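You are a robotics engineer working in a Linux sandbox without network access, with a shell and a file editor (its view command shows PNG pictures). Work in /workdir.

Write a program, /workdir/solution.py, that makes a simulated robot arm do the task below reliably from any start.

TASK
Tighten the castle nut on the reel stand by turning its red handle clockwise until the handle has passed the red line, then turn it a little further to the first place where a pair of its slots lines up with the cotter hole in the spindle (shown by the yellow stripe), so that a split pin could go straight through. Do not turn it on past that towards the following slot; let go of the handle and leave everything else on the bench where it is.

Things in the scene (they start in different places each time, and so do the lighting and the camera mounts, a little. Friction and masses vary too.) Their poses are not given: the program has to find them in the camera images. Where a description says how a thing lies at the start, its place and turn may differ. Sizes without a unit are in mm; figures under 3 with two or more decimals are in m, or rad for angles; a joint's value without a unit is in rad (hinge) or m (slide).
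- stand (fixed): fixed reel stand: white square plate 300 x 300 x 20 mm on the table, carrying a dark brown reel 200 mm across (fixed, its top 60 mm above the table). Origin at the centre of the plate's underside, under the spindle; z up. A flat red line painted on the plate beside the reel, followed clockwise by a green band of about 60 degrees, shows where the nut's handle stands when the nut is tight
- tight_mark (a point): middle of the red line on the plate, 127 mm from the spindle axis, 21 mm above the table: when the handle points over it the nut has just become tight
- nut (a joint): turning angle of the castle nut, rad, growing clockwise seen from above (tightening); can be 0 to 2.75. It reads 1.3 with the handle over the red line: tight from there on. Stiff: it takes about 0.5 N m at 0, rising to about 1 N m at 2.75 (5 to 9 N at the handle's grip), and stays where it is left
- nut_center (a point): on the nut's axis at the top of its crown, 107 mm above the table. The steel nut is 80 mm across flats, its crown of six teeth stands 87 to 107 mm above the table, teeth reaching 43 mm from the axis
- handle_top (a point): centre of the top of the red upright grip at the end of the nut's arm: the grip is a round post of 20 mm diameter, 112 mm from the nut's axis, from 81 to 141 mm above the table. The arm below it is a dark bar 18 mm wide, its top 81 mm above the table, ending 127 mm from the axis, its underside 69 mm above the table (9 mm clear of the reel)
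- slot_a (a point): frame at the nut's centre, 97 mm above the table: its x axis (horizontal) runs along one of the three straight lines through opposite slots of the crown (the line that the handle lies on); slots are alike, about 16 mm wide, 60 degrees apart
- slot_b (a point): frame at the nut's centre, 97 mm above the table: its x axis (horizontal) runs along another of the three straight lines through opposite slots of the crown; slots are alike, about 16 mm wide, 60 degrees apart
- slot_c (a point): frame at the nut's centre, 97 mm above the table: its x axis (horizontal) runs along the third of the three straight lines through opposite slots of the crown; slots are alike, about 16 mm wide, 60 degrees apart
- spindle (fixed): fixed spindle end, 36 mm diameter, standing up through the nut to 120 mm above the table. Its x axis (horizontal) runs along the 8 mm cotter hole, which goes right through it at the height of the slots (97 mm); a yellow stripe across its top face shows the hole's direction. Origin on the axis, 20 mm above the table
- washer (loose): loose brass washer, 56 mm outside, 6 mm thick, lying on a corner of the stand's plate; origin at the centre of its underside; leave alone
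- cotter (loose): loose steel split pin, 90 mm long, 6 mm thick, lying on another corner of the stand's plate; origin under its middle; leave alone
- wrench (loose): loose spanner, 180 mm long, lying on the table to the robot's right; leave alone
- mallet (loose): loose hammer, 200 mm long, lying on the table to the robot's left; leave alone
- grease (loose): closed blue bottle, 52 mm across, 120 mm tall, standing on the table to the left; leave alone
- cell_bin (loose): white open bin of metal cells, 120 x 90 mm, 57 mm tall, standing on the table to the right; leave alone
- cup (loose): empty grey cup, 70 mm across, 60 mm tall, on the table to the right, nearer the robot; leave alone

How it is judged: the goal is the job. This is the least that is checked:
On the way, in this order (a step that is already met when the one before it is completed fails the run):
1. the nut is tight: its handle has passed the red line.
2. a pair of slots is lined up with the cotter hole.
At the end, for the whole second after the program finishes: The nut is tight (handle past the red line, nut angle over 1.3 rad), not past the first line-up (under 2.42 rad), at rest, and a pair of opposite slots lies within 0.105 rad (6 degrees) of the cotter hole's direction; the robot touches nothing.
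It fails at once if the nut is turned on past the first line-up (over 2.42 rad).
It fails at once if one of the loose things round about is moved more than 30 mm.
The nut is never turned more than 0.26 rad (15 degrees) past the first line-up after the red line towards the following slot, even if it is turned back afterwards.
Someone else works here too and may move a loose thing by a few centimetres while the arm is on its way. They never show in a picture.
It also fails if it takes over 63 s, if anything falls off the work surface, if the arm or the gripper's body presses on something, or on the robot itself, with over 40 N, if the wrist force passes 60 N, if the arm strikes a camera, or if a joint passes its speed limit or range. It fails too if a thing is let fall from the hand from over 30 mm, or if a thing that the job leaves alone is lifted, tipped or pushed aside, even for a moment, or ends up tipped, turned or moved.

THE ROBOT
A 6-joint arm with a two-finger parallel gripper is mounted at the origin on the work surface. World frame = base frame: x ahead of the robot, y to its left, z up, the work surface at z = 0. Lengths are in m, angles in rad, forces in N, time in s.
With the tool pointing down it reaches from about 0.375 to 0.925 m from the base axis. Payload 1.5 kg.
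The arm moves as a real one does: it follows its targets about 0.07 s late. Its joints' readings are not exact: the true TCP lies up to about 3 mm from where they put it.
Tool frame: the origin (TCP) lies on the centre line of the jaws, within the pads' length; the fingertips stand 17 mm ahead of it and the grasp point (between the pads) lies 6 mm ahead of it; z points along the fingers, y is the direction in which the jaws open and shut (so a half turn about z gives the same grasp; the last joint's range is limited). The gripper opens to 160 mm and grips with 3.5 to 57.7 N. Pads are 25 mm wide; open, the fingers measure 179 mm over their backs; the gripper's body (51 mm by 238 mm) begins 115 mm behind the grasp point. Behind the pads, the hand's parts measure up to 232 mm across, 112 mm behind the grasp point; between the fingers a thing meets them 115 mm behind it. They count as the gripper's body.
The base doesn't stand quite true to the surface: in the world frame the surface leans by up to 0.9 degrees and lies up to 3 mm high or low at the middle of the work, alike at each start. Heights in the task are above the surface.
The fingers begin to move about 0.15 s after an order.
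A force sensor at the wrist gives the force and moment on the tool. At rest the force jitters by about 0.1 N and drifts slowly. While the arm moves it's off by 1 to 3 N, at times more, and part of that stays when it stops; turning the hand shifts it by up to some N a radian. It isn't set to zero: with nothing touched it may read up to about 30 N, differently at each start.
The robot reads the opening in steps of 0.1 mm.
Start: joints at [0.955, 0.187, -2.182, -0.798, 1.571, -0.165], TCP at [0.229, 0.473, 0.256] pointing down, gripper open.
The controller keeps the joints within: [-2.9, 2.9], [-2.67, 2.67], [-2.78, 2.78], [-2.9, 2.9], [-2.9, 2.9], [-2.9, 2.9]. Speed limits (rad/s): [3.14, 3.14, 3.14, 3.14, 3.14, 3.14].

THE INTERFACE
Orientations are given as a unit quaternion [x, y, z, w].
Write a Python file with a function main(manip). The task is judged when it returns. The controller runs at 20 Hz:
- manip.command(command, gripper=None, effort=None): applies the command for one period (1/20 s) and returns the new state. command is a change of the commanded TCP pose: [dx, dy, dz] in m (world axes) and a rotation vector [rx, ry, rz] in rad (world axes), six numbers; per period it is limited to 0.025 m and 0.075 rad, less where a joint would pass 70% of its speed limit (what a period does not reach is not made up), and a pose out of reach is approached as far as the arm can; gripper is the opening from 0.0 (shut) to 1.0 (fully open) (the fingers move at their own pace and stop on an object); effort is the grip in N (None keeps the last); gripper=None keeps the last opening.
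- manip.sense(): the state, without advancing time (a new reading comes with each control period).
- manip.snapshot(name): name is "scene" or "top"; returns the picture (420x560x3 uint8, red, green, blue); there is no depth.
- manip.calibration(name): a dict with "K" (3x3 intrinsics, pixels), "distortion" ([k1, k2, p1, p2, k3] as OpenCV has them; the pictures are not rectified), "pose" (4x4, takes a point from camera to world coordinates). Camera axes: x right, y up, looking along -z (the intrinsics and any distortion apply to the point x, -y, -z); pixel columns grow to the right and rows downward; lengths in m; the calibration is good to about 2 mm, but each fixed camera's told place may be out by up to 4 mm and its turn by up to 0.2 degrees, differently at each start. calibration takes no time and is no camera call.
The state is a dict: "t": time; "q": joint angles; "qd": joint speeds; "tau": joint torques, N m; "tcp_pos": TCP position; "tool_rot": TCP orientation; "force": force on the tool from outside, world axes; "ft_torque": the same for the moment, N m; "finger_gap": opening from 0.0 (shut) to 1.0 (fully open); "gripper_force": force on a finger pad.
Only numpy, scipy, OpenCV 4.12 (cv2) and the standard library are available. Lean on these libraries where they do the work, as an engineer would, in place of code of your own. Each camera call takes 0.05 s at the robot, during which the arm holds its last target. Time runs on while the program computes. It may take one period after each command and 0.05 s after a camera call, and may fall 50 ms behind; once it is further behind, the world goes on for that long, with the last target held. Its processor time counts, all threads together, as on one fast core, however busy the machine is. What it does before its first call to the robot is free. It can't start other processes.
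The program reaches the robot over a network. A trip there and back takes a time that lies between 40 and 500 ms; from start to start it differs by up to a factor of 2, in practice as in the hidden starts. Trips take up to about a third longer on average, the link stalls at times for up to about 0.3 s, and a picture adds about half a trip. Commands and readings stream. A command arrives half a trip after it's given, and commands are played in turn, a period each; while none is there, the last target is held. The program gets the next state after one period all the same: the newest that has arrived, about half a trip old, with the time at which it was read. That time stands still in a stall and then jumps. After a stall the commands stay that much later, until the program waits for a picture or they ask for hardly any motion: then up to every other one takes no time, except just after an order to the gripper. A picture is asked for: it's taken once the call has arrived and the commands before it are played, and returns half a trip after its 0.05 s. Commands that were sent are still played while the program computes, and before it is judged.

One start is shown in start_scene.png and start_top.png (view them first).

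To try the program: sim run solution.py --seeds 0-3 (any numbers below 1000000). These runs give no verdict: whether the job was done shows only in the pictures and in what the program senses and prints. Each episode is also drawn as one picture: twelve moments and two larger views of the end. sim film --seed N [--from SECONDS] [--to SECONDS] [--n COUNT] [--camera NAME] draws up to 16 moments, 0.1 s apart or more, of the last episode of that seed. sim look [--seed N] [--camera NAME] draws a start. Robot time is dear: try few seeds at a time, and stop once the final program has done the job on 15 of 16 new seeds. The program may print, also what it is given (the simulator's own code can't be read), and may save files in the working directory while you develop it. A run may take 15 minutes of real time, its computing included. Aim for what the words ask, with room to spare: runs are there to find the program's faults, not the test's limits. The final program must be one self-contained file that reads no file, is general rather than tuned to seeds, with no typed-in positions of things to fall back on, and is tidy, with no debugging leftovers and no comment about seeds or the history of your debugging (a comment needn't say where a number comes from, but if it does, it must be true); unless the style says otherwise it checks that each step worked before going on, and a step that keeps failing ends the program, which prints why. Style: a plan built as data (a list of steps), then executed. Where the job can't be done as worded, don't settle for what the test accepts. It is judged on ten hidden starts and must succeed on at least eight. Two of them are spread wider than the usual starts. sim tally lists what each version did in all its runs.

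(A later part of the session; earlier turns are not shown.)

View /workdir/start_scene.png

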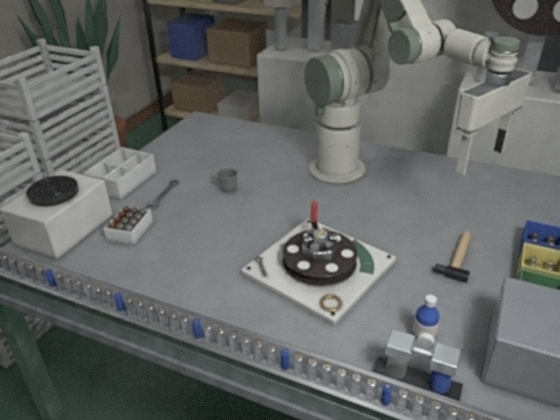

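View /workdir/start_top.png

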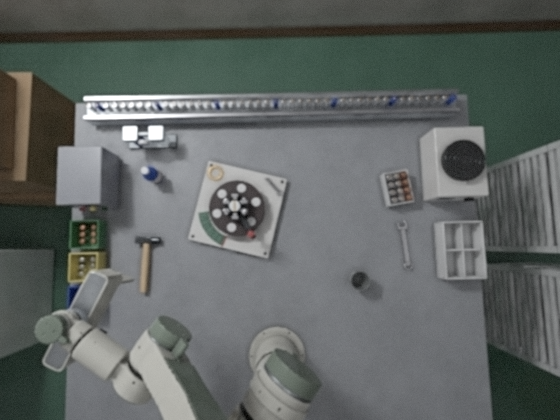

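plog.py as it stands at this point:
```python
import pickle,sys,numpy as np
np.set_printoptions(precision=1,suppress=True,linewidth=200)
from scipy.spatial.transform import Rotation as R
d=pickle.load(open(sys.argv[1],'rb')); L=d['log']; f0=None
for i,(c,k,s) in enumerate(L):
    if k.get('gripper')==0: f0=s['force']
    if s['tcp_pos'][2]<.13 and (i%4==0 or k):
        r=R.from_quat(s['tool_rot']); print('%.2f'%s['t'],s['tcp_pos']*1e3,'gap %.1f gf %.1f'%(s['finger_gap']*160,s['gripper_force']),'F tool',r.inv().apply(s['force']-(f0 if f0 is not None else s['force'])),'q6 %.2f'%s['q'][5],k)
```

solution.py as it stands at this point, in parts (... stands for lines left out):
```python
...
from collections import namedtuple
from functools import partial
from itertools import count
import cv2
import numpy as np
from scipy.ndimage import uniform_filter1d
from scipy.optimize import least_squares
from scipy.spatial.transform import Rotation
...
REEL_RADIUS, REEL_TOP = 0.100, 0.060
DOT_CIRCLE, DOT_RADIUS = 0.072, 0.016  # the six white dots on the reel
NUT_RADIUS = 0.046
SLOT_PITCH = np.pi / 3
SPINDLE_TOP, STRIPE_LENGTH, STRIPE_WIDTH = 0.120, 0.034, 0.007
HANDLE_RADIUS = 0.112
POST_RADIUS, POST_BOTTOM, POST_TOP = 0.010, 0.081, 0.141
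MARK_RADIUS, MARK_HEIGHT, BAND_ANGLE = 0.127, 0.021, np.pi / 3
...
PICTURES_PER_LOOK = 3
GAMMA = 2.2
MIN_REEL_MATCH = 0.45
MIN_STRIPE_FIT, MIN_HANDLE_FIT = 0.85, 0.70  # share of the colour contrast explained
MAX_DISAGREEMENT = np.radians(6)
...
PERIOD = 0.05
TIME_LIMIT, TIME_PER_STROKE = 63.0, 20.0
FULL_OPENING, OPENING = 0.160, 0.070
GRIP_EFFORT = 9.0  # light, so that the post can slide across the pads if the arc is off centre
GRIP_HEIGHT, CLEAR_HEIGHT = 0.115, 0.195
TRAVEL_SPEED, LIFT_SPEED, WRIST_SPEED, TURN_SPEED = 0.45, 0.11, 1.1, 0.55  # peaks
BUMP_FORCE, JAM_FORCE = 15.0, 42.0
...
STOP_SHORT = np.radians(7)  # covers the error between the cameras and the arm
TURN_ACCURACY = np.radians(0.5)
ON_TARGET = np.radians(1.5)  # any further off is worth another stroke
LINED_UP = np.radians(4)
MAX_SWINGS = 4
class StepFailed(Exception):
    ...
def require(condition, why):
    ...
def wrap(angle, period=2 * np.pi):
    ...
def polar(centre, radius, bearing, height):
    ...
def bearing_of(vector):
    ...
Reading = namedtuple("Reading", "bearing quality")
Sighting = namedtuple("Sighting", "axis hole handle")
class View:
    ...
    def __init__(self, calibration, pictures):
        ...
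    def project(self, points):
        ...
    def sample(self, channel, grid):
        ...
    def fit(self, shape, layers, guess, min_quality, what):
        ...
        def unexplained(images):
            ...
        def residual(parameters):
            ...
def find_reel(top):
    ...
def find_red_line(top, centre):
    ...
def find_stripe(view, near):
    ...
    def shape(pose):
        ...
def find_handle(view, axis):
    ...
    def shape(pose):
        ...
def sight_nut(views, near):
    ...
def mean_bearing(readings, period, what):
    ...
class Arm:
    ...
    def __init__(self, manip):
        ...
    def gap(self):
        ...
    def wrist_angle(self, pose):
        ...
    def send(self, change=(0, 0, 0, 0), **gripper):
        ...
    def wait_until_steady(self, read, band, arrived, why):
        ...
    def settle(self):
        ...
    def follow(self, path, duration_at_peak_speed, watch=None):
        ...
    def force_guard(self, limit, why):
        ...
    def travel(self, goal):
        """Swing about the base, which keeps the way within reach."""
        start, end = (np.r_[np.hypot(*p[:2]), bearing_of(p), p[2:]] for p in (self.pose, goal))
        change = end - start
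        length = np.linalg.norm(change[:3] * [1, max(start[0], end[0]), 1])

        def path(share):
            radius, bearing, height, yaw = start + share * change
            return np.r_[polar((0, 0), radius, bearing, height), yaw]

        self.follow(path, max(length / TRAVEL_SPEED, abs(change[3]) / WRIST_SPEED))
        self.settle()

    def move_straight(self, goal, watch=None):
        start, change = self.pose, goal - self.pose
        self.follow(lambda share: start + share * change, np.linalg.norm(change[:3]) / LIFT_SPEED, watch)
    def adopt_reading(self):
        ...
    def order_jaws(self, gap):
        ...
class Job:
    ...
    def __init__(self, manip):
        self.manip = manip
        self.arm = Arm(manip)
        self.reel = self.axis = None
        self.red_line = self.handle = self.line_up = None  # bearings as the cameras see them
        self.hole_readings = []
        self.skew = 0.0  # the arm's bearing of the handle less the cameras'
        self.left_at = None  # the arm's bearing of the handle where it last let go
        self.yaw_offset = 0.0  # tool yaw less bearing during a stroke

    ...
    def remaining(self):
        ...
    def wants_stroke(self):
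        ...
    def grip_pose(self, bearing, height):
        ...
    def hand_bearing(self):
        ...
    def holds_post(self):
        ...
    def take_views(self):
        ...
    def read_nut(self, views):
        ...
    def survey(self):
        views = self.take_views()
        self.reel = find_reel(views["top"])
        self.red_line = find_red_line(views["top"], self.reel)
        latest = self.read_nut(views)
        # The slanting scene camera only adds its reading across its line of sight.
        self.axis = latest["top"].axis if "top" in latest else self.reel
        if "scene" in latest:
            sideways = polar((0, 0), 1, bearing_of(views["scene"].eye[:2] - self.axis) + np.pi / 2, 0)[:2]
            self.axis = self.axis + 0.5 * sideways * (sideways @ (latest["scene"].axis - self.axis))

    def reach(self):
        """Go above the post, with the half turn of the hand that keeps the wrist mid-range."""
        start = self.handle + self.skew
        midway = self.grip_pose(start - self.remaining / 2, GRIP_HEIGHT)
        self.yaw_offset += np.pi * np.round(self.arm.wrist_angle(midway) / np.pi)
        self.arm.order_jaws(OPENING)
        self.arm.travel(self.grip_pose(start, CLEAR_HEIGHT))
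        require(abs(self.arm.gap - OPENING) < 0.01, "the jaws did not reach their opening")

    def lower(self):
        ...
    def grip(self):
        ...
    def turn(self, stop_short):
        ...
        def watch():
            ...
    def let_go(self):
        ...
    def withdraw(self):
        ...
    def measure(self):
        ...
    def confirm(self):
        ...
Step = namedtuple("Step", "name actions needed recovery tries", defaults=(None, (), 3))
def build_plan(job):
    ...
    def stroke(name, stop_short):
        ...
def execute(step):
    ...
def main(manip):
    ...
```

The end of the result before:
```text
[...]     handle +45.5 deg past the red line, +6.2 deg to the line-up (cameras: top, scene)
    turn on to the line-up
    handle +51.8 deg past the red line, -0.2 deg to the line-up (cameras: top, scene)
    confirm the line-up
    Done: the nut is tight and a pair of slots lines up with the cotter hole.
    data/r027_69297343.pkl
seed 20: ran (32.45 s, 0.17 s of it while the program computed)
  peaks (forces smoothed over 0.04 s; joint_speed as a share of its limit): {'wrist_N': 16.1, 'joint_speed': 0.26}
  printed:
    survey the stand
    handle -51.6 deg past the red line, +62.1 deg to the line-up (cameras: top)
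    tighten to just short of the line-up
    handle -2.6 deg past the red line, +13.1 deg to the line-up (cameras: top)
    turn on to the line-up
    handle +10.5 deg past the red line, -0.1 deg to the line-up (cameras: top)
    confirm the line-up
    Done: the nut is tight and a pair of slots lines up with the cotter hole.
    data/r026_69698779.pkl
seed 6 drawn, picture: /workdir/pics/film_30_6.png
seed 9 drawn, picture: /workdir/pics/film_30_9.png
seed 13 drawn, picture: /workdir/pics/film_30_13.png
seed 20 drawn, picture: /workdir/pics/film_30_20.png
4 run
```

```bash
cd /workdir; cat > chk.py <<'E'
from solution import *
import pickle,glob,sys
np.set_printoptions(precision=2,suppress=True,linewidth=200)
D=np.degrees;T=[]
for f in sorted(glob.glob('data/r*.pkl'))[int(sys.argv[1]):]:
    d=pickle.load(open(f,'rb')); P=d['pics']; print(f)
    for k in range(0,len(P),6):
        V={n:View(d['cal'][n],[p for m,p in P[k:k+6] if m==n]) for n in('top','scene')}
        if k==0:c=find_reel(V['top'])
        S=sight_nut(V,c); t=S['top']
        a=np.linspace(0,2*np.pi,360,endpoint=False)
        ring=V['top'].sample(V['top'].grey,polar(t.axis,np.linspace(.026,.038,5),a[:,None],.107)).mean(1)
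        slots=np.angle(-(ring*np.exp(6j*a)).sum())/6
        print('   slots-handle %.1f slots-hole %.1f'%(D(wrap(slots-t.handle.bearing,SLOT_PITCH)),D(wrap(slots-t.hole.bearing,SLOT_PITCH))),*['| %s hole %.1f (%.2f) handle %.1f (%.2f)'%(n,D(s.hole[0])%180,s.hole[1],D(s.handle[0]),s.handle[1]) for n,s in S.items()])
    x,y=np.meshgrid(*[np.linspace(-.06,.06,400)]*2); z=(x-1j*y)*np.exp(1j*t.hole[0])
    uv=V['top'].project(polar(t.axis,abs(z),np.angle(z),.112)).astype('f4')
    im=cv2.remap(np.mean([p for m,p in P[-6:] if m=='top'],0).astype('f4'),uv,None,cv2.INTER_CUBIC); im[200,::8]=(0,255,255);T.append(im)
    L=d['log']; qd=np.array([s['qd'] for _,_,s in L]); q=np.array([s['q'] for _,_,s in L]); i=abs(qd).max(1).argmax()
    print('   qd max',abs(qd).max(0),'at',L[i][2]['t'],L[i][2]['tcp_pos'],'q',q.min(0),q.max(0))
while len(T)%3:T.append(T[0]*0)
cv2.imwrite('v0.png',np.vstack([np.hstack(T[i:i+3]) for i in range(0,len(T),3)])[...,::-1].clip(0,255).astype('u1'))
E
python3 chk.py 0; python3 plog.py data/r027*
```

View /workdir/v0.png

View /workdir/pics/film_30_13.png

```text
data/r024_86348468.pkl
   slots-handle -0.5 slots-hole 28.8 | top hole 47.7 (0.98) handle 257.1 (0.98) | scene hole 47.2 (0.98) handle 256.7 (0.93)
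   slots-handle 0.4 slots-hole 8.8 | top hole 47.5 (0.97) handle 175.8 (0.99) | scene hole 47.5 (0.98) handle 176.0 (0.93)
   slots-handle 0.4 slots-hole 0.6 | top hole 47.2 (0.97) handle 167.3 (0.98) | scene hole 47.5 (0.98) handle 167.5 (0.93)
   qd max [0.75 0.35 0.13 0.42 0.33 0.79] at 3.2667 [0.47 0.29 0.23] q [-0.18  0.19 -2.38 -1.36  1.56 -1.52] [ 0.96  0.62 -2.09 -0.79  1.58  0.3 ]
data/r025_79786883.pkl
   slots-handle -0.8 slots-hole 15.6 | top hole 177.0 (0.97) handle 193.5 (0.98) | scene hole 175.0 (0.98) handle 192.5 (0.96)
   slots-handle 0.4 slots-hole 6.7 | top hole 177.1 (0.97) handle 123.4 (0.98) | scene hole 173.8 (0.99) handle 123.4 (0.95)
   slots-handle 0.5 slots-hole -1.8 | top hole 177.3 (0.97) handle 115.1 (0.98) | scene hole 173.8 (0.99) handle 114.8 (0.90)
   qd max [0.75 0.31 0.11 0.38 0.18 0.67] at 3.525 [0.48 0.22 0.23] q [-0.42  0.19 -2.33 -1.32  1.56 -0.65] [ 0.96  0.61 -2.12 -0.79  1.57  0.97]
data/r026_69698779.pkl
   slots-handle -0.1 slots-hole 1.9 | top hole 41.0 (0.97) handle 223.1 (0.98)
   slots-handle -0.2 slots-hole 12.9 | top hole 41.0 (0.96) handle 174.1 (0.94)
   slots-handle 0.1 slots-hole -0.4 | top hole 41.5 (0.96) handle 161.0 (0.91)
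   qd max [0.82 0.31 0.12 0.37 0.19 0.64] at 14.0333 [0.47 0.24 0.22] q [-0.47  0.19 -2.26 -1.27  1.55 -1.22] [ 0.96  0.63 -2.05 -0.79  1.58  0.12]
data/r027_69297343.pkl
   slots-handle 1.1 slots-hole -25.7 | top hole 163.4 (0.96) handle 196.7 (0.97) | scene hole 161.8 (0.98) handle 198.1 (0.92)
   slots-handle -0.3 slots-hole 5.6 | top hole 163.0 (0.96) handle 108.9 (0.98) | scene hole 161.9 (0.98) handle 107.2 (0.93)
   slots-handle 0.0 slots-hole -1.0 | top hole 163.5 (0.96) handle 102.5 (0.98) | scene hole 161.7 (0.98) handle 101.1 (0.93)
   qd max [0.86 0.46 0.32 0.55 0.39 1.73] at 19.4417 [0.37 0.39 0.23] q [ 0.05  0.16 -2.6  -1.54  1.56 -1.6 ] [ 0.96  0.59 -2.16 -0.79  1.58  1.56]
data/r028_76618607.pkl
   slots-handle -0.7 slots-hole 25.4 | top hole 56.1 (0.97) handle 262.1 (0.98) | scene hole 56.2 (0.99) handle 260.8 (0.93)
   slots-handle 0.3 slots-hole 6.7 | top hole 56.4 (0.97) handle 182.8 (0.90) | scene hole 56.6 (0.99) handle 183.1 (0.95)
   slots-handle 0.0 slots-hole -0.3 | top hole 56.6 (0.96) handle 176.3 (0.92) | scene hole 57.0 (0.99) handle 176.6 (0.94)
   qd max [0.85 0.32 0.17 0.39 0.16 0.83] at 14.9333 [0.46 0.25 0.22] q [-0.38  0.19 -2.31 -1.3   1.57 -1.8 ] [ 0.96  0.69 -1.9  -0.79  1.57 -0.17]
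data/r029_73345274.pkl
   slots-handle -0.3 slots-hole 29.0 | top hole 3.8 (0.98) handle 213.1 (0.99) | scene hole 6.2 (0.94) handle 212.8 (0.88)
   slots-handle -0.0 slots-hole 11.5 | top hole 3.9 (0.97) handle 135.4 (0.98) | scene hole 5.6 (0.97) handle 135.0 (0.94)
   slots-handle 0.4 slots-hole 1.1 | top hole 3.6 (0.98) handle 124.3 (0.98) | scene hole 5.6 (0.98) handle 124.0 (0.92)
   qd max [0.83 0.35 0.1  0.42 0.15 0.67] at 3.4833 [0.5  0.17 0.23] q [-0.61  0.19 -2.43 -1.39  1.56 -1.19] [ 0.96  0.57 -2.18 -0.79  1.58  0.72]
5.23 [417.8 108.9 116.9] gap 70.0 gf 0.0 F tool [0. 0. 0.] q6 -0.25 {}
5.43 [417.8 108.5 114.4] gap 70.0 gf 0.0 F tool [0. 0. 0.] q6 -0.25 {}
5.63 [418.  108.3 115.1] gap 70.0 gf 0.0 F tool [0. 0. 0.] q6 -0.25 {}
5.73 [417.9 108.2 115.1] gap 70.0 gf 0.0 F tool [0. 0. 0.] q6 -0.25 {'gripper': 0.0, 'effort': 9.0}
5.83 [417.9 108.2 115.1] gap 70.0 gf 0.0 F tool [-0.1 -0.1 -0.1] q6 -0.25 {}
6.03 [417.8 108.2 115.1] gap 64.4 gf 0.0 F tool [ 0.1 -0.2 -0.1] q6 -0.25 {}
6.23 [417.8 108.2 115.1] gap 26.4 gf 0.0 F tool [-0.1 -0.  -0.1] q6 -0.25 {}
6.43 [418.2 106.2 115.2] gap 19.8 gf 9.0 F tool [1.2 4.1 2.5] q6 -0.25 {}
6.63 [418.2 106.2 115.1] gap 19.8 gf 9.0 F tool [1.1 4.1 2. ] q6 -0.25 {}
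6.78 [418.1 106.4 115.1] gap 19.8 gf 9.0 F tool [1.2 4.9 1.9] q6 -0.24 {}
7.03 [417.6 108.2 115.1] gap 19.8 gf 9.0 F tool [0.5 5.7 0.6] q6 -0.22 {}
7.23 [416.9 110.6 115.1] gap 19.8 gf 9.0 F tool [ 0.1  5.2 -0.4] q6 -0.20 {}
7.43 [415.7 115.2 115.2] gap 19.8 gf 9.0 F tool [1.  5.8 0.6] q6 -0.14 {}
7.63 [414.5 121.3 115.2] gap 19.8 gf 9.0 F tool [4.  5.9 4.4] q6 -0.07 {}
7.83 [413.5 128.7 115.2] gap 19.8 gf 9.0 F tool [4.9 5.4 4.5] q6 0.01 {}
8.03 [413.  137.5 115.3] gap 19.8 gf 9.0 F tool [5.7 5.6 5.4] q6 0.12 {}
8.23 [413.2 147.3 115.3] gap 19.8 gf 9.0 F tool [5.6 5.2 4.7] q6 0.23 {}
8.43 [414.4 157.9 115.3] gap 19.8 gf 9.0 F tool [5.5 4.8 2.2] q6 0.35 {}
8.63 [416.8 169.1 115.2] gap 19.8 gf 9.0 F tool [ 5.3  5.2 -0.1] q6 0.48 {}
8.83 [420.6 180.4 115.2] gap 19.8 gf 9.0 F tool [ 4.   5.5 -1.8] q6 0.61 {}
9.03 [425.6 191.5 115.1] gap 19.8 gf 9.0 F tool [ 4.4  5.2 -3.4] q6 0.74 {}
9.23 [431.8 201.9 115.1] gap 19.8 gf 9.0 F tool [ 4.3  5.7 -5.4] q6 0.86 {}
9.43 [438.9 211.3 115. ] gap 19.8 gf 9.0 F tool [ 4.2  5.9 -7.2] q6 0.99 {}
9.63 [446.6 219.6 114.9] gap 19.8 gf 9.0 F tool [ 4.3  5.6 -8.6] q6 1.10 {}
9.83 [454.5 226.6 114.8] gap 19.8 gf 9.0 F tool [ 4.7  5.2 -9.5] q6 1.20 {}
10.03 [462.2 232.2 114.7] gap 19.8 gf 9.0 F tool [  5.    5.7 -10.2] q6 1.30 {}
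10.23 [469.4 236.6 114.6] gap 19.8 gf 9.0 F tool [  5.4   5.  -10.5] q6 1.38 {}
10.43 [475.7 239.9 114.6] gap 19.8 gf 9.0 F tool [  6.1   5.7 -10.9] q6 1.44 {}
10.63 [480.9 242.3 114.5] gap 19.8 gf 9.0 F tool [  6.9   5.3 -11.4] q6 1.49 {}
10.83 [484.8 243.8 114.5] gap 19.8 gf 9.0 F tool [  6.4   5.3 -11.4] q6 1.53 {}
11.03 [487.1 244.6 114.5] gap 19.8 gf 9.0 F tool [  6.5   5.2 -11.7] q6 1.55 {}
11.23 [487.8 244.9 114.5] gap 19.8 gf 9.0 F tool [  6.7   5.1 -11.7] q6 1.56 {}
11.38 [487.8 244.9 114.5] gap 19.8 gf 9.0 F tool [  6.6   5.1 -11.5] q6 1.56 {'gripper': 0.43750000000000006, 'effort': 9.0}
11.43 [487.8 244.9 114.5] gap 19.8 gf 9.0 F tool [  6.8   5.1 -11.6] q6 1.56 {}
11.63 [487.8 244.9 114.5] gap 19.8 gf 9.0 F tool [  6.7   5.2 -11.7] q6 1.56 {}
11.83 [487.6 247.6 114. ] gap 46.8 gf 0.0 F tool [ 1.7 -2.9  0.2] q6 1.56 {}
12.03 [488.8 247.6 114.6] gap 69.3 gf 0.0 F tool [ 1.5 -2.8  0.1] q6 1.56 {}
12.23 [489.3 247.5 114.8] gap 70.0 gf 0.0 F tool [ 1.6 -2.9 -0. ] q6 1.56 {}
12.43 [488.4 247.1 115.1] gap 70.0 gf 0.0 F tool [ 1.4 -2.5  0.9] q6 1.56 {}
12.63 [489.1 247.3 127.9] gap 70.0 gf 0.0 F tool [ 1.5 -2.5  0.5] q6 1.56 {}
21.79 [485.8 246.5 121.6] gap 70.0 gf 0.0 F tool [-2.9 -2.1  0.5] q6 -1.60 {}
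21.99 [489.2 247.6 122.4] gap 70.0 gf 0.0 F tool [-2.8 -0.6 -1.8] q6 -1.60 {}
22.19 [486.6 246.5 114.1] gap 70.0 gf 0.0 F tool [-3.3 -1.3  0.5] q6 -1.60 {}
22.39 [487.1 246.6 114.7] gap 70.0 gf 0.0 F tool [-2.7 -1.4 -0.3] q6 -1.60 {}
22.59 [487.3 246.5 115. ] gap 70.0 gf 0.0 F tool [0. 0. 0.] q6 -1.60 {'gripper': 0.0, 'effort': 9.0}
22.79 [487.2 246.5 115. ] gap 70.0 gf 0.0 F tool [-0.  -0.1  0.1] q6 -1.60 {}
22.99 [487.3 246.5 115. ] gap 49.6 gf 0.0 F tool [0.1 0.1 0.2] q6 -1.60 {}
23.07 [487.3 246.5 115.1] gap 34.8 gf 0.0 F tool [0.1 0.1 0.1] q6 -1.60 {}
23.39 [487.3 246.5 115.1] gap 19.8 gf 9.0 F tool [ 0.1  0.3 -0.1] q6 -1.60 {}
23.59 [487.3 246.5 115. ] gap 19.8 gf 9.0 F tool [ 0.1  0.4 -0.2] q6 -1.60 {}
23.79 [487.3 246.5 114.9] gap 19.8 gf 9.0 F tool [ 0.  -7.1 -6.5] q6 -1.59 {}
23.99 [490.9 247.6 114.9] gap 19.8 gf 9.0 F tool [-0.3 -7.4 -6.3] q6 -1.56 {}
24.19 [495.1 248.8 114.8] gap 19.8 gf 9.0 F tool [-0.6 -7.9 -6.6] q6 -1.52 {}
24.39 [497.4 249.3 114.8] gap 19.8 gf 9.0 F tool [-0.8 -7.4 -6.6] q6 -1.50 {}
24.59 [497.5 249.4 114.8] gap 19.8 gf 9.0 F tool [-0.8 -7.5 -6.5] q6 -1.50 {}
24.79 [497.5 249.4 114.8] gap 19.8 gf 9.0 F tool [-0.7 -7.5 -6.6] q6 -1.50 {}
24.99 [497.5 249.4 114.8] gap 19.8 gf 9.0 F tool [-0.6 -7.7 -6.7] q6 -1.49 {}
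25.19 [498.  249.5 114.8] gap 19.8 gf 9.0 F tool [-1.1 -7.5 -6.8] q6 -1.49 {}
25.39 [498.5 249.6 114.8] gap 19.8 gf 9.0 F tool [-1.  -7.6 -6.6] q6 -1.49 {}
25.59 [498.8 249.7 114.8] gap 19.8 gf 9.0 F tool [-1.1 -7.5 -6.7] q6 -1.48 {'gripper': 0.43750000000000006, 'effort': 9.0}
25.79 [498.8 249.7 114.8] gap 19.8 gf 9.0 F tool [-0.8 -7.5 -6.6] q6 -1.48 {}
25.99 [500.1 250.1 115.2] gap 38.6 gf 0.0 F tool [ 0.6 -0.1  0.2] q6 -1.48 {}
26.19 [500.  250.  114.9] gap 68.6 gf 0.0 F tool [ 0.3 -0.2  0.3] q6 -1.48 {}
26.39 [500.2 250.1 114.9] gap 70.0 gf 0.0 F tool [ 0.4 -0.2  0.1] q6 -1.48 {}
26.59 [500.1 250.  115.1] gap 70.0 gf 0.0 F tool [0.5 0.1 0.7] q6 -1.48 {}
26.79 [499.9 249.9 124.6] gap 70.0 gf 0.0 F tool [-0.1 -0.1  0.6] q6 -1.48 {}
```

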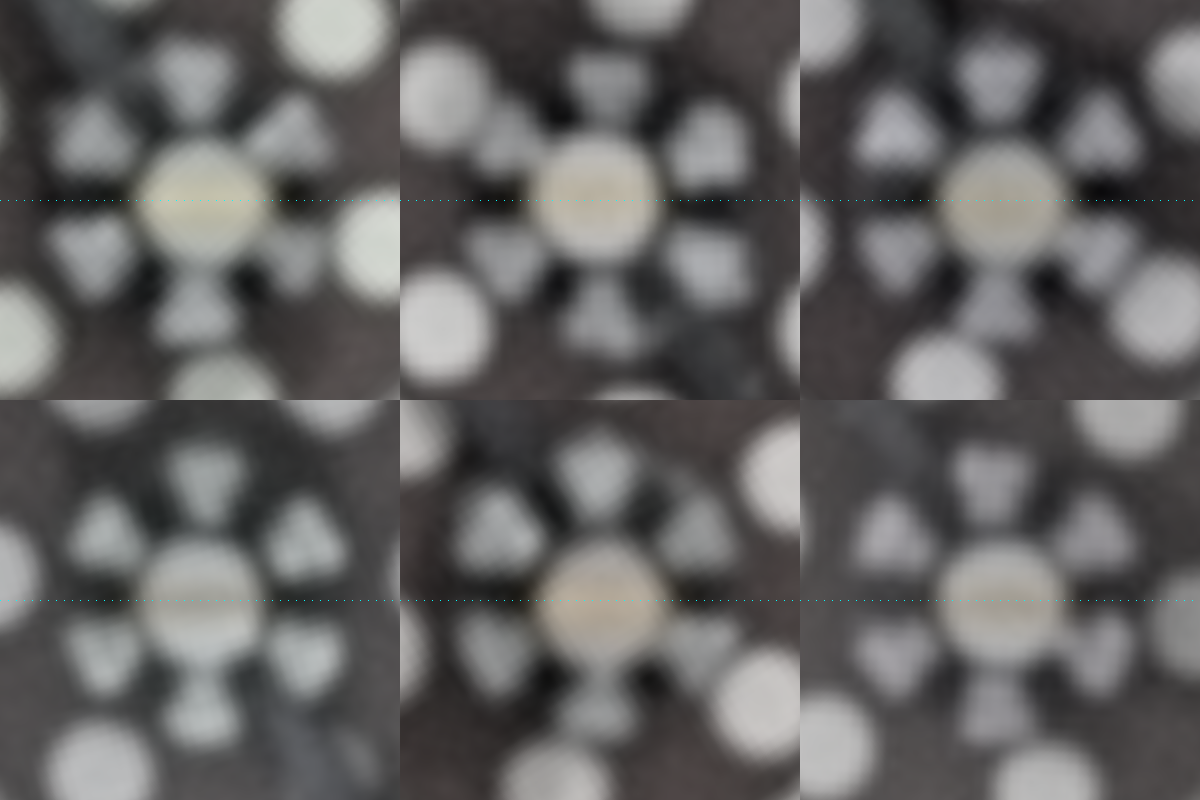

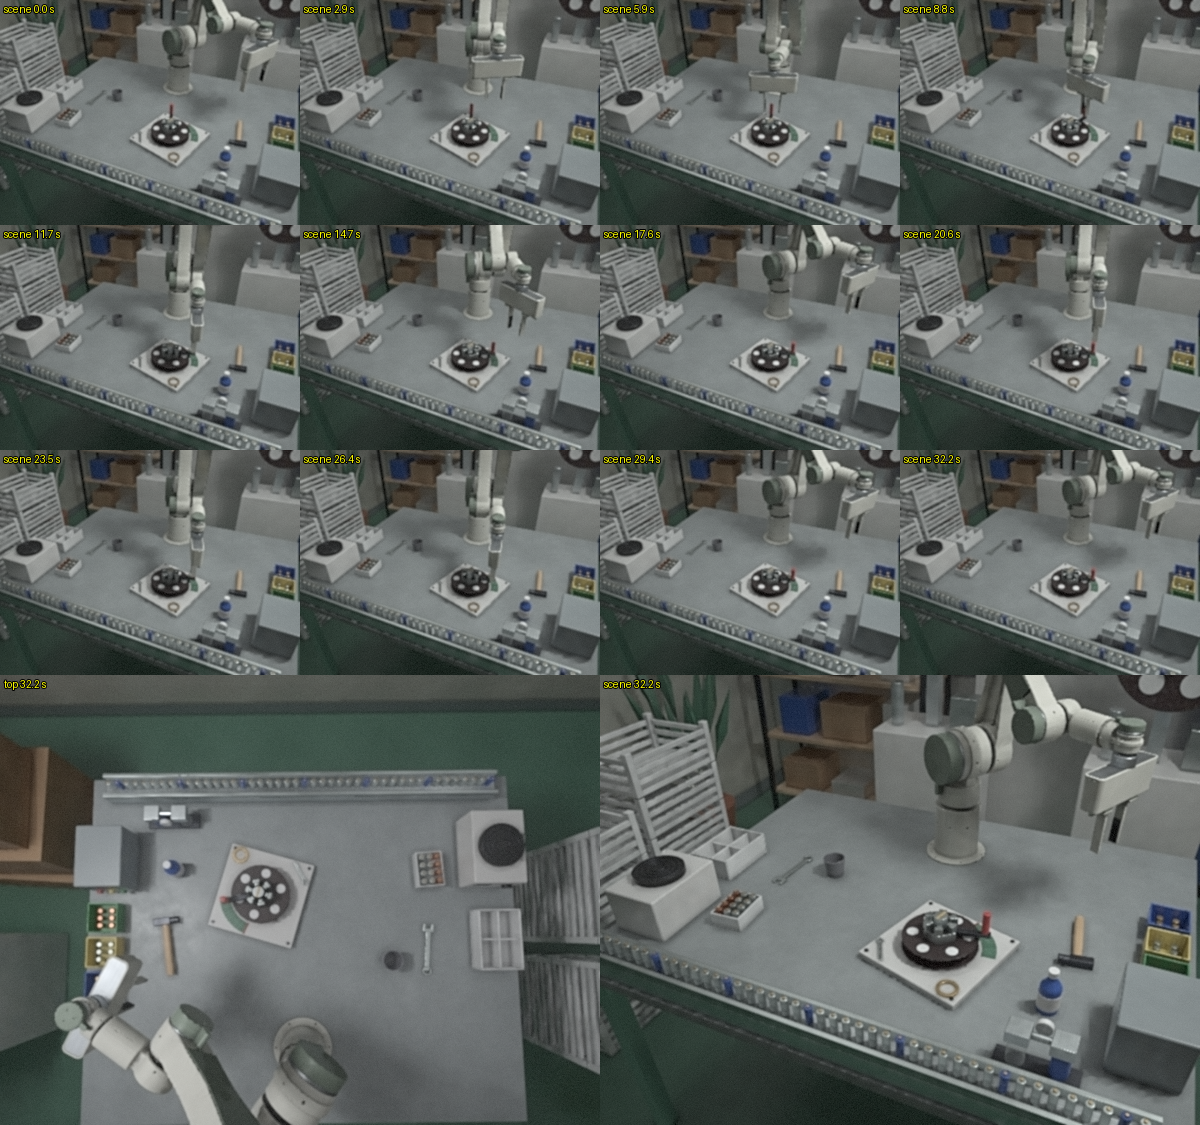

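```bash
cd /workdir; python3 - <<'E'
s=open('solution.py').read()
def rep(a,b):
    global s
    assert s.count(a)==1,a
    s=s.replace(a,b)
rep('''        """Go above the post, with the half turn of the hand that keeps the wrist mid-range."""
        start = self.handle + self.skew
        midway = self.grip_pose(start - self.remaining / 2, GRIP_HEIGHT)
        self.yaw_offset += np.pi * np.round(self.arm.wrist_angle(midway) / np.pi)
''','')
rep("self.arm.travel(self.grip_pose(start, CLEAR_HEIGHT))","self.arm.travel(self.grip_pose(self.handle + self.skew, CLEAR_HEIGHT))")
rep('''            sideways = polar((0, 0), 1, bearing_of(views["scene"].eye[:2] - self.axis) + np.pi / 2, 0)[:2]
            self.axis = self.axis + 0.5 * sideways * (sideways @ (latest["scene"].axis - self.axis))
''','''            sight = bearing_of(views["scene"].eye[:2] - self.axis)
            across = np.array([-np.sin(sight), np.cos(sight)])
            self.axis = self.axis + 0.5 * across * (across @ (latest["scene"].axis - self.axis))
        # Of the grasps half a turn apart, take the one that keeps the wrist mid-range.
        midway = self.grip_pose(self.handle - self.remaining / 2, GRIP_HEIGHT)
        self.yaw_offset += np.pi * np.round(self.arm.wrist_angle(midway) / np.pi)
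''')
rep("# tool yaw less bearing during a stroke","# the tool's yaw less its bearing while it holds the handle")
rep('''        length = np.linalg.norm(change[:3] * [1, max(start[0], end[0]), 1])
''','''        length = np.linalg.norm(change[:3] * [1, max(start[0], end[0]), 1])
        twist = max(abs(change[3]), abs(self.wrist_angle(goal) - self.wrist_angle(self.pose)))
''')
rep("abs(change[3]) / WRIST_SPEED","twist / WRIST_SPEED")
open('solution.py','w').write(s)
E
cat solution.py wrap.txt > dev.py
# fault A: axis 10 mm off and a first stroke that overshoots (needs a backward correction)
cp dev.py faultA.py; cat >> faultA.py <<'E'
_s=Job.survey
def survey(self):
    _s(self); self.axis=self.axis+[0.008,0.0]; self.line_up-=np.radians(10)
Job.survey=survey
E
# fault B: the first grasp misses the post radially
cp dev.py faultB.py; cat >> faultB.py <<'E'
_l=Job.lower; n=[0]
def lower(self):
    n[0]+=1
    if n[0]==1:
        p=self.grip_pose(self.handle,GRIP_HEIGHT); p[:2]+=(p[:2]-self.axis)*0.3
        self.arm.move_straight(p); self.arm.settle()
    else: _l(self)
Job.lower=lower
E
sim run faultA.py --seeds 30; sim run faultB.py --seeds 31; awk 'length>110' solution.py; cat solution.py
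```

```text
seed 30: ran (33.18 s, 0.12 s of it while the program computed)
  peaks (forces smoothed over 0.04 s; joint_speed as a share of its limit): {'wrist_N': 17.68, 'joint_speed': 0.26}
  printed:
    survey the stand
    handle -60.1 deg past the red line, +106.7 deg to the line-up (cameras: top, scene)
    tighten to just short of the line-up
    handle +48.3 deg past the red line, -1.8 deg to the line-up (cameras: top, scene)
    turn on to the line-up
    handle +46.5 deg past the red line, -0.1 deg to the line-up (cameras: top, scene)
    confirm the line-up
    Done: the nut is tight and a pair of slots lines up with the cotter hole.
    data/r030_72475369.pkl
seed 30 drawn, picture: /workdir/pics/film_31_30.png
1 run
seed 31: ran (49.96 s, 0.15 s of it while the program computed)
  peaks (forces smoothed over 0.04 s; joint_speed as a share of its limit): {'wrist_N': 18.82, 'joint_speed': 0.26}
  printed:
    survey the stand
    handle -40.5 deg past the red line, +85.4 deg to the line-up (cameras: top, scene)
    tighten to just short of the line-up
    try 1 failed: the jaws did not close on the handle
    handle -40.6 deg past the red line, +85.3 deg to the line-up (cameras: top, scene)
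    tighten to just short of the line-up
    handle +36.5 deg past the red line, +8.4 deg to the line-up (cameras: top, scene)
    turn on to the line-up
    handle +44.8 deg past the red line, +0.2 deg to the line-up (cameras: top, scene)
    confirm the line-up
    Done: the nut is tight and a pair of slots lines up with the cotter hole.
    data/r031_75022801.pkl
seed 31 drawn, picture: /workdir/pics/film_32_31.png
1 run
"""Tighten the castle nut to the first slot line-up past the red line.

The cameras give the spindle's place and three bearings about it: the red line,
the cotter hole and the handle. The arm swings the handle to just short of the
line-up, steps out of view so that the rest can be measured, and then turns the
rest. Bearings grow anticlockwise seen from above, so tightening lowers them.
Units are m, rad, N and s.
"""
from collections import namedtuple
from functools import partial
from itertools import count

import cv2
import numpy as np
from scipy.ndimage import uniform_filter1d
from scipy.optimize import least_squares
from scipy.spatial.transform import Rotation

# The stand; heights are above the table.
REEL_RADIUS, REEL_TOP = 0.100, 0.060
DOT_CIRCLE, DOT_RADIUS = 0.072, 0.016  # the six white dots on the reel
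NUT_RADIUS = 0.046
SLOT_PITCH = np.pi / 3
SPINDLE_TOP, STRIPE_LENGTH, STRIPE_WIDTH = 0.120, 0.034, 0.007
HANDLE_RADIUS = 0.112
POST_RADIUS, POST_BOTTOM, POST_TOP = 0.010, 0.081, 0.141
MARK_RADIUS, MARK_HEIGHT, BAND_ANGLE = 0.127, 0.021, np.pi / 3

# Seeing.
PICTURES_PER_LOOK = 3
GAMMA = 2.2
MIN_REEL_MATCH = 0.45
MIN_STRIPE_FIT, MIN_HANDLE_FIT = 0.85, 0.70  # share of the colour contrast explained
MAX_DISAGREEMENT = np.radians(6)

# Moving.
PERIOD = 0.05
TIME_LIMIT, TIME_PER_STROKE = 63.0, 20.0
FULL_OPENING, OPENING = 0.160, 0.070
GRIP_EFFORT = 9.0  # light, so that the post can slide across the pads if the arc is off centre
GRIP_HEIGHT, CLEAR_HEIGHT = 0.115, 0.195
TRAVEL_SPEED, LIFT_SPEED, WRIST_SPEED, TURN_SPEED = 0.45, 0.11, 1.1, 0.55  # peaks
BUMP_FORCE, JAM_FORCE = 15.0, 42.0

# The job.
STOP_SHORT = np.radians(7)  # covers the error between the cameras and the arm
TURN_ACCURACY = np.radians(0.5)
ON_TARGET = np.radians(1.5)  # any further off is worth another stroke
LINED_UP = np.radians(4)
MAX_SWINGS = 4


class StepFailed(Exception):
    """A step's check did not hold; the message says why."""


def require(condition, why):
    if not condition:
        raise StepFailed(why)


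def wrap(angle, period=2 * np.pi):
    return (angle + period / 2) % period - period / 2


def polar(centre, radius, bearing, height):
    """World points given in cylinder coordinates about an upright axis."""
    x, y = centre[0] + radius * np.cos(bearing), centre[1] + radius * np.sin(bearing)
    return np.stack(np.broadcast_arrays(x, y, height), axis=-1)


def bearing_of(vector):
    return np.arctan2(vector[1], vector[0])


# ---------------------------------------------------------------- perception

Reading = namedtuple("Reading", "bearing quality")
Sighting = namedtuple("Sighting", "axis hole handle")


class View:
    """The mean of one camera's pictures, with its calibration."""

    def __init__(self, calibration, pictures):
        self.K, self.distortion = calibration["K"], calibration["distortion"]
        self.eye = calibration["pose"][:3, 3]
        self.axes = calibration["pose"][:3, :3] * [1, -1, -1]
        rgb = np.mean(pictures, axis=0, dtype=np.float32) / 255
        light = rgb ** GAMMA
        # Channels for searching; neither colour answers to the other.
        self.grey = rgb.mean(axis=2)
        self.red = rgb @ np.float32([1, -2, 1])
        self.yellow = rgb[..., :2].min(axis=2) - rgb[..., 2]
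        # Channels for fitting, in linear light; the green band is neutral in warmth.
        self.brightness = cv2.GaussianBlur(light.mean(axis=2), (0, 0), 1.0)
        self.warmth = light @ np.float32([0.6, 0.4, -1])

    def project(self, points):
        local = (points.reshape(-1, 3) - self.eye) @ self.axes
        pixels = cv2.projectPoints(local, np.zeros(3), np.zeros(3), self.K, self.distortion)[0]
        return pixels.reshape(*points.shape[:-1], 2)

    def sample(self, channel, grid):
        """A channel's values at a two-dimensional grid of world points."""
        return cv2.remap(channel, self.project(grid).astype(np.float32), None, cv2.INTER_LINEAR)

    def fit(self, shape, layers, guess, min_quality, what):
        """Fit a blurred, warm-coloured shape to the picture, finer than a pixel.

        shape(parameters) gives points covering the surface; each layer weights
        them and gets a colour strength of its own. Returns the parameters and
        the share of the contrast that they explain.
        """
        outline = self.project(shape(guess))
        low = np.floor(outline.min(axis=0)).astype(int) - 4
        high = np.ceil(outline.max(axis=0)).astype(int) + 5
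        require(np.all(low >= 0) and np.all(high <= self.grey.shape[::-1]),
                f"the {what} is outside the picture")
        cols, rows = np.arange(low[0], high[0]), np.arange(low[1], high[1])
        window = np.ix_(rows, cols)
        seen = self.warmth[window].ravel()
        backdrop = [np.ones(seen.size), self.brightness[window].ravel()]

        def unexplained(images):
            basis = np.column_stack(images)
            return seen - basis @ np.linalg.lstsq(basis, seen, rcond=None)[0]

        def residual(parameters):
            u, v = self.project(shape(parameters[:-1])).T
            blur = parameters[-1]
            across = np.exp(-0.5 * ((cols[:, None] - u) / blur) ** 2)
            down = np.exp(-0.5 * ((rows[:, None] - v) / blur) ** 2)
            return unexplained(backdrop + [((down * w) @ across.T).ravel() for w in layers])

        result = least_squares(residual, [*guess, 1.8], x_scale="jac", max_nfev=25)
        quality = 1 - result.fun.var() / max(unexplained(backdrop).var(), 1e-12)
        require(quality > min_quality, f"the {what} is not clear (fit {quality:.2f})")
        return result.x[:-1], quality


def find_reel(top):
    """Rough place of the spindle: match the dotted reel in a plan view of the bench."""
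    cell, half = 0.004, 28
    x, y = np.meshgrid(np.arange(0.1, 1.1, cell), np.arange(-0.7, 0.7, cell))
    bench = top.sample(top.grey, np.dstack([x, y, np.full_like(x, REEL_TOP)]))
    dx, dy = np.meshgrid(*[np.arange(-half, half + 1) * cell] * 2)
    radius, bearing = np.hypot(dx, dy), np.arctan2(dy, dx)
    matches = []
    for turn in np.linspace(0, np.pi / 3, 8, endpoint=False):
        dots = abs(radius * np.exp(1j * wrap(bearing - turn, np.pi / 3)) - DOT_CIRCLE) < DOT_RADIUS
        pattern = np.where(radius < NUT_RADIUS, 0.3, dots | (radius > REEL_RADIUS))
        matches.append(cv2.matchTemplate(bench, pattern.astype(np.float32), cv2.TM_CCOEFF_NORMED))
    _, match, _, (col, row) = cv2.minMaxLoc(np.max(matches, axis=0))
    require(match > MIN_REEL_MATCH, f"no reel in the top picture (best match {match:.2f})")
    return np.array([x[row + half, col + half], y[row + half, col + half]])


def find_red_line(top, centre):
    """Bearing of the red line: where the green band's anticlockwise end turns red."""
    bearings, step = np.linspace(0, 2 * np.pi, 720, endpoint=False, retstep=True)
    radii = MARK_RADIUS + np.linspace(-0.008, 0.008, 5)
    ring = top.sample(top.red, polar(centre, radii, bearings[:, None], MARK_HEIGHT)).mean(axis=1)
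    ring -= np.median(ring)
    band = uniform_filter1d(ring, round(BAND_ANGLE / step), mode="wrap")
    middle = band.argmin()
    require(band[middle] < -0.04, "no green band beside the reel")
    to_line = step * np.argmax(np.roll(ring, -middle) > 0.15 * band[middle])
    require(abs(to_line - BAND_ANGLE / 2) < 0.15, "no red line at the end of the green band")
    return bearings[middle] + to_line


def find_stripe(view, near):
    """The spindle's axis and a reading of the cotter hole's bearing."""
    along, across = np.meshgrid(np.linspace(-0.475, 0.475, 20), np.linspace(-1 / 3, 1 / 3, 3))
    bar = (along * STRIPE_LENGTH + 1j * across * STRIPE_WIDTH).ravel()

    def shape(pose):
        return polar(pose[:2], abs(bar), np.angle(bar) + pose[2], SPINDLE_TOP)

    disc = polar(near, np.arange(0, 0.022, 0.002), np.arange(0, 2 * np.pi, 0.15)[:, None], SPINDLE_TOP)
    glow = view.sample(cv2.GaussianBlur(view.yellow, (0, 0), 2.0), disc)
    centre = disc.reshape(-1, 3)[glow.argmax(), :2]
    poses = [[*centre, turn] for turn in np.arange(0, np.pi, 0.1)]
    scores = view.sample(view.yellow, np.array([shape(pose) for pose in poses])).sum(axis=1)
    rough = poses[scores.argmax()]
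    pose, quality = view.fit(shape, [np.ones(bar.size)], rough, MIN_STRIPE_FIT, "yellow stripe")
    return pose[:2], Reading(pose[2], quality)


def find_handle(view, axis):
    """A reading of the red post's bearing, modelled as a cap and the wall that faces the camera."""
    bearings = np.arange(0, 2 * np.pi, 0.02)
    ring = polar(axis, HANDLE_RADIUS, bearings[:, None], np.linspace(POST_BOTTOM + 0.01, POST_TOP, 8))
    rough = bearings[view.sample(view.red, ring).sum(axis=1).argmax()]
    facing = bearing_of(view.eye - polar(axis, HANDLE_RADIUS, rough, POST_TOP))

    spiral = np.arange(60) + 0.5
    cap = polar((0, 0), POST_RADIUS * np.sqrt(spiral / spiral.size), 2.4 * spiral, POST_TOP)
    side, height = np.meshgrid(np.linspace(-0.9, 0.9, 10), np.linspace(POST_BOTTOM, POST_TOP, 24))
    wall = polar((0, 0), POST_RADIUS, facing + np.arcsin(side.ravel()), height.ravel())
    post = np.vstack([cap, wall])
    on_cap = np.arange(len(post)) < len(cap)
    shading = np.r_[np.zeros(len(cap)), side.ravel()]

    def shape(pose):
        return post + polar(axis, HANDLE_RADIUS, pose[0], 0)

    pose, quality = view.fit(shape, [on_cap, ~on_cap, shading], [rough], MIN_HANDLE_FIT, "red handle")
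    return Reading(pose[0], quality)


def sight_nut(views, near):
    """A sighting from each camera that can read the nut; glare may blind one."""
    sightings, troubles = {}, []
    for name, view in views.items():
        try:
            axis, hole = find_stripe(view, near)
            sightings[name] = Sighting(axis, hole, find_handle(view, axis))
        except StepFailed as why:
            troubles.append(f"{name} camera: {why}")
    require(sightings, "; ".join(troubles))
    return sightings


def mean_bearing(readings, period, what):
    """Mean of the readings that agree with the best one, which must carry most of the weight."""
    bearings, qualities = np.transpose(readings)
    weights = 1 / np.maximum(1 - qualities, 0.02)
    best = bearings[qualities.argmax()]
    offsets = wrap(bearings - best, period)
    agree = abs(offsets) < MAX_DISAGREEMENT
    require(weights[agree].sum() > 0.6 * weights.sum(), f"the readings of the {what} disagree")
    return best + np.average(offsets[agree], weights=weights[agree])


# -------------------------------------------------------------------- motion

class Arm:
    """Smooth moves with the tool pointing down. A pose is [x, y, z, yaw], yaw unwrapped."""

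    def __init__(self, manip):
        self.manip = manip
        self.state = manip.sense()
        yaw = bearing_of(Rotation.from_quat(self.state["tool_rot"]).apply([1, 0, 0]))
        self.home = np.r_[self.state["tcp_pos"], yaw]
        self.home_wrist = self.state["q"][5]
        self.pose = self.home.copy()

    @property
    def gap(self):
        return self.state["finger_gap"] * FULL_OPENING

    def wrist_angle(self, pose):
        """Roughly where the last joint would stand at a pose."""
        return self.home_wrist + bearing_of(pose) - bearing_of(self.home) - (pose[3] - self.home[3])

    def send(self, change=(0, 0, 0, 0), **gripper):
        self.state = self.manip.command([*change[:3], 0, 0, change[3]], **gripper)

    def wait_until_steady(self, read, band, arrived, why):
        """Hold until arrived() is true and read() has stayed within a band for a while."""
        since, value = self.state["t"], read()
        for _ in range(round(3.0 / PERIOD)):
            self.send()
            if not arrived() or np.linalg.norm(read() - value) > band:
                since, value = self.state["t"], read()
            elif self.state["t"] - since > 0.12:
                return
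        raise StepFailed(why)

    def settle(self):
        self.wait_until_steady(lambda: self.state["tcp_pos"], 0.0003,
                               lambda: np.linalg.norm(self.state["tcp_pos"] - self.pose[:3]) < 0.012,
                               "the arm did not come to rest at its target")

    def follow(self, path, duration_at_peak_speed, watch=None):
        """Play path(0..1) with eased ends, calling watch() after every period."""
        periods = int(np.ceil(max(duration_at_peak_speed * np.pi / 2, 0.8) / PERIOD))
        for share in (1 - np.cos(np.linspace(0, np.pi, periods + 1)[1:])) / 2:
            pose = path(share)
            self.send(pose - self.pose)
            self.pose = pose
            if watch:
                watch()

    def force_guard(self, limit, why):
        """A watch that fails once the wrist force has changed by more than a limit."""
        rest = self.state["force"]
        return lambda: require(np.linalg.norm(self.state["force"] - rest) < limit, why)

    def travel(self, goal):
        """Swing about the base, which keeps the way within reach."""
        start, end = (np.r_[np.hypot(*p[:2]), bearing_of(p), p[2:]] for p in (self.pose, goal))
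        change = end - start
        length = np.linalg.norm(change[:3] * [1, max(start[0], end[0]), 1])
        twist = max(abs(change[3]), abs(self.wrist_angle(goal) - self.wrist_angle(self.pose)))

        def path(share):
            radius, bearing, height, yaw = start + share * change
            return np.r_[polar((0, 0), radius, bearing, height), yaw]

        self.follow(path, max(length / TRAVEL_SPEED, twist / WRIST_SPEED))
        self.settle()

    def move_straight(self, goal, watch=None):
        start, change = self.pose, goal - self.pose
        self.follow(lambda share: start + share * change, np.linalg.norm(change[:3]) / LIFT_SPEED, watch)

    def adopt_reading(self):
        """Take the measured position as the current one, so that the next move removes any sag."""
        self.pose = np.r_[self.state["tcp_pos"], self.pose[3]]

    def order_jaws(self, gap):
        self.send(gripper=gap / FULL_OPENING, effort=GRIP_EFFORT)


# --------------------------------------------------------------------- steps

class Job:
    """The steps of the job and what they have learnt. Every step checks its own result."""

    def __init__(self, manip):
        self.manip = manip
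        self.arm = Arm(manip)
        self.reel = self.axis = None
        self.red_line = self.handle = self.line_up = None  # bearings as the cameras see them
        self.hole_readings = []
        self.skew = 0.0  # the arm's bearing of the handle less the cameras'
        self.left_at = None  # the arm's bearing of the handle where it last let go
        self.yaw_offset = 0.0  # the tool's yaw less its bearing while it holds the handle

    @property
    def remaining(self):
        """Clockwise turn from the handle to the line-up."""
        return self.handle - self.line_up

    def wants_stroke(self):
        return abs(self.remaining) > ON_TARGET and self.arm.state["t"] < TIME_LIMIT - TIME_PER_STROKE

    def grip_pose(self, bearing, height):
        """The jaws close along the handle's way, so that a pad's face pushes the post."""
        return np.r_[polar(self.axis, HANDLE_RADIUS, bearing, height), bearing + self.yaw_offset]

    def hand_bearing(self):
        """Where the joints say that the hand is, as a bearing about the spindle."""
        bearing = bearing_of(self.arm.state["tcp_pos"][:2] - self.axis)
        return self.red_line + wrap(bearing - self.red_line)

    def holds_post(self):
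        return abs(self.arm.gap - 2 * POST_RADIUS) < 0.005

    def take_views(self):
        views = {name: View(self.manip.calibration(name),
                            [self.manip.snapshot(name) for _ in range(PICTURES_PER_LOOK)])
                 for name in ("top", "scene")}
        self.arm.state = self.manip.sense()
        return views

    def read_nut(self, views):
        """Update the handle and the line-up; all looks so far count towards the latter."""
        latest = sight_nut(views, self.reel)
        self.hole_readings += [sighting.hole for sighting in latest.values()]
        hole = mean_bearing(self.hole_readings, np.pi, "stripe")
        handle = mean_bearing([sighting.handle for sighting in latest.values()], 2 * np.pi, "handle")
        self.handle = self.red_line + wrap(handle - self.red_line)
        # The handle lies along a pair of slots, and the pairs repeat at every pitch.
        self.line_up = self.red_line - (self.red_line - hole) % SLOT_PITCH
        print(f"handle {np.degrees(self.red_line - self.handle):+.1f} deg past the red line, "
              f"{np.degrees(self.remaining):+.1f} deg to the line-up (cameras: {', '.join(latest)})")
        return latest

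    def survey(self):
        views = self.take_views()
        self.reel = find_reel(views["top"])
        self.red_line = find_red_line(views["top"], self.reel)
        latest = self.read_nut(views)
        # The slanting scene camera only adds its reading across its line of sight.
        self.axis = latest["top"].axis if "top" in latest else self.reel
        if "scene" in latest:
            sight = bearing_of(views["scene"].eye[:2] - self.axis)
            across = np.array([-np.sin(sight), np.cos(sight)])
            self.axis = self.axis + 0.5 * across * (across @ (latest["scene"].axis - self.axis))
        # Of the grasps half a turn apart, take the one that keeps the wrist mid-range.
        midway = self.grip_pose(self.handle - self.remaining / 2, GRIP_HEIGHT)
        self.yaw_offset += np.pi * np.round(self.arm.wrist_angle(midway) / np.pi)

    def reach(self):
        self.arm.order_jaws(OPENING)
        self.arm.travel(self.grip_pose(self.handle + self.skew, CLEAR_HEIGHT))
        require(abs(self.arm.gap - OPENING) < 0.01, "the jaws did not reach their opening")

    def lower(self):
        self.arm.adopt_reading()
        self.arm.move_straight(self.grip_pose(self.handle + self.skew, GRIP_HEIGHT),
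                               self.arm.force_guard(BUMP_FORCE, "the fingers bumped into something"))
        self.arm.settle()

    def grip(self):
        self.arm.order_jaws(0)
        self.arm.wait_until_steady(lambda: self.arm.gap, 0.0005, self.holds_post,
                                   "the jaws did not close on the handle")

    def turn(self, stop_short):
        """Swing the handle round, and on by as much as the arm yields under the load."""
        goal = self.line_up + self.skew + np.clip(self.remaining, 0, stop_short)
        guard = self.arm.force_guard(JAM_FORCE, "the handle resists too much")

        def watch():
            guard()
            require(self.holds_post(), "the handle slipped from the jaws")

        for swings_done in count():
            sweep = goal - self.hand_bearing()
            if abs(sweep) < TURN_ACCURACY + stop_short / 2:
                return
            require(swings_done < MAX_SWINGS, "the handle does not follow the arm")
            start = self.arm.pose[3] - self.yaw_offset
            self.arm.follow(lambda share: self.grip_pose(start + share * sweep, GRIP_HEIGHT),
                            abs(sweep) / TURN_SPEED, watch)
            self.arm.settle()
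            watch()

    def let_go(self):
        self.left_at = self.hand_bearing() if self.holds_post() else None
        self.arm.order_jaws(OPENING)
        self.arm.wait_until_steady(lambda: self.arm.gap, 0.005, lambda: self.arm.gap > OPENING - 0.02,
                                   "the jaws did not open")

    def withdraw(self):
        x, y, height, yaw = self.arm.pose
        self.arm.move_straight(np.array([x, y, max(height, CLEAR_HEIGHT), yaw]))
        self.arm.travel(self.arm.home)

    def measure(self):
        self.read_nut(self.take_views())
        if self.left_at is not None:
            skew, self.left_at = wrap(self.left_at - self.handle), None
            require(abs(skew) < 2 * STOP_SHORT, "the handle is not where the arm left it")
            self.skew = skew

    def confirm(self):
        require(self.handle < self.red_line, "the handle has not passed the red line")
        require(abs(self.remaining) < LINED_UP,
                f"the slots are {np.degrees(self.remaining):+.1f} deg from the cotter hole")


# ---------------------------------------------------------------------- plan

# A step runs its actions in order, provided that it is needed. If one of them
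# fails, the recovery actions run and the step starts over.
Step = namedtuple("Step", "name actions needed recovery tries", defaults=(None, (), 3))


def build_plan(job):
    stand_back = [job.let_go, job.withdraw, job.measure]

    def stroke(name, stop_short):
        actions = [job.reach, job.lower, job.grip, partial(job.turn, stop_short), *stand_back]
        return Step(name, actions, job.wants_stroke, stand_back)

    return [
        Step("survey the stand", [job.survey]),
        stroke("tighten to just short of the line-up", STOP_SHORT),
        stroke("turn on to the line-up", 0.0),
        stroke("touch up", 0.0),
        Step("confirm the line-up", [job.confirm], tries=1),
    ]


def execute(step):
    """Run a step with retries; raises its last failure if it keeps failing."""
    for attempt in range(1, step.tries + 1):
        if step.needed and not step.needed():
            return
        print(step.name)
        try:
            for action in step.actions:
                action()
            return
        except StepFailed as why:
            print(f"try {attempt} failed: {why}")
            for action in step.recovery:
                action()
            if attempt == step.tries:
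                raise


def main(manip):
    for step in build_plan(Job(manip)):
        try:
            execute(step)
        except StepFailed as why:
            print(f"Stopped at '{step.name}': {why}")
            return
    print("Done: the nut is tight and a pair of slots lines up with the cotter hole.")
```

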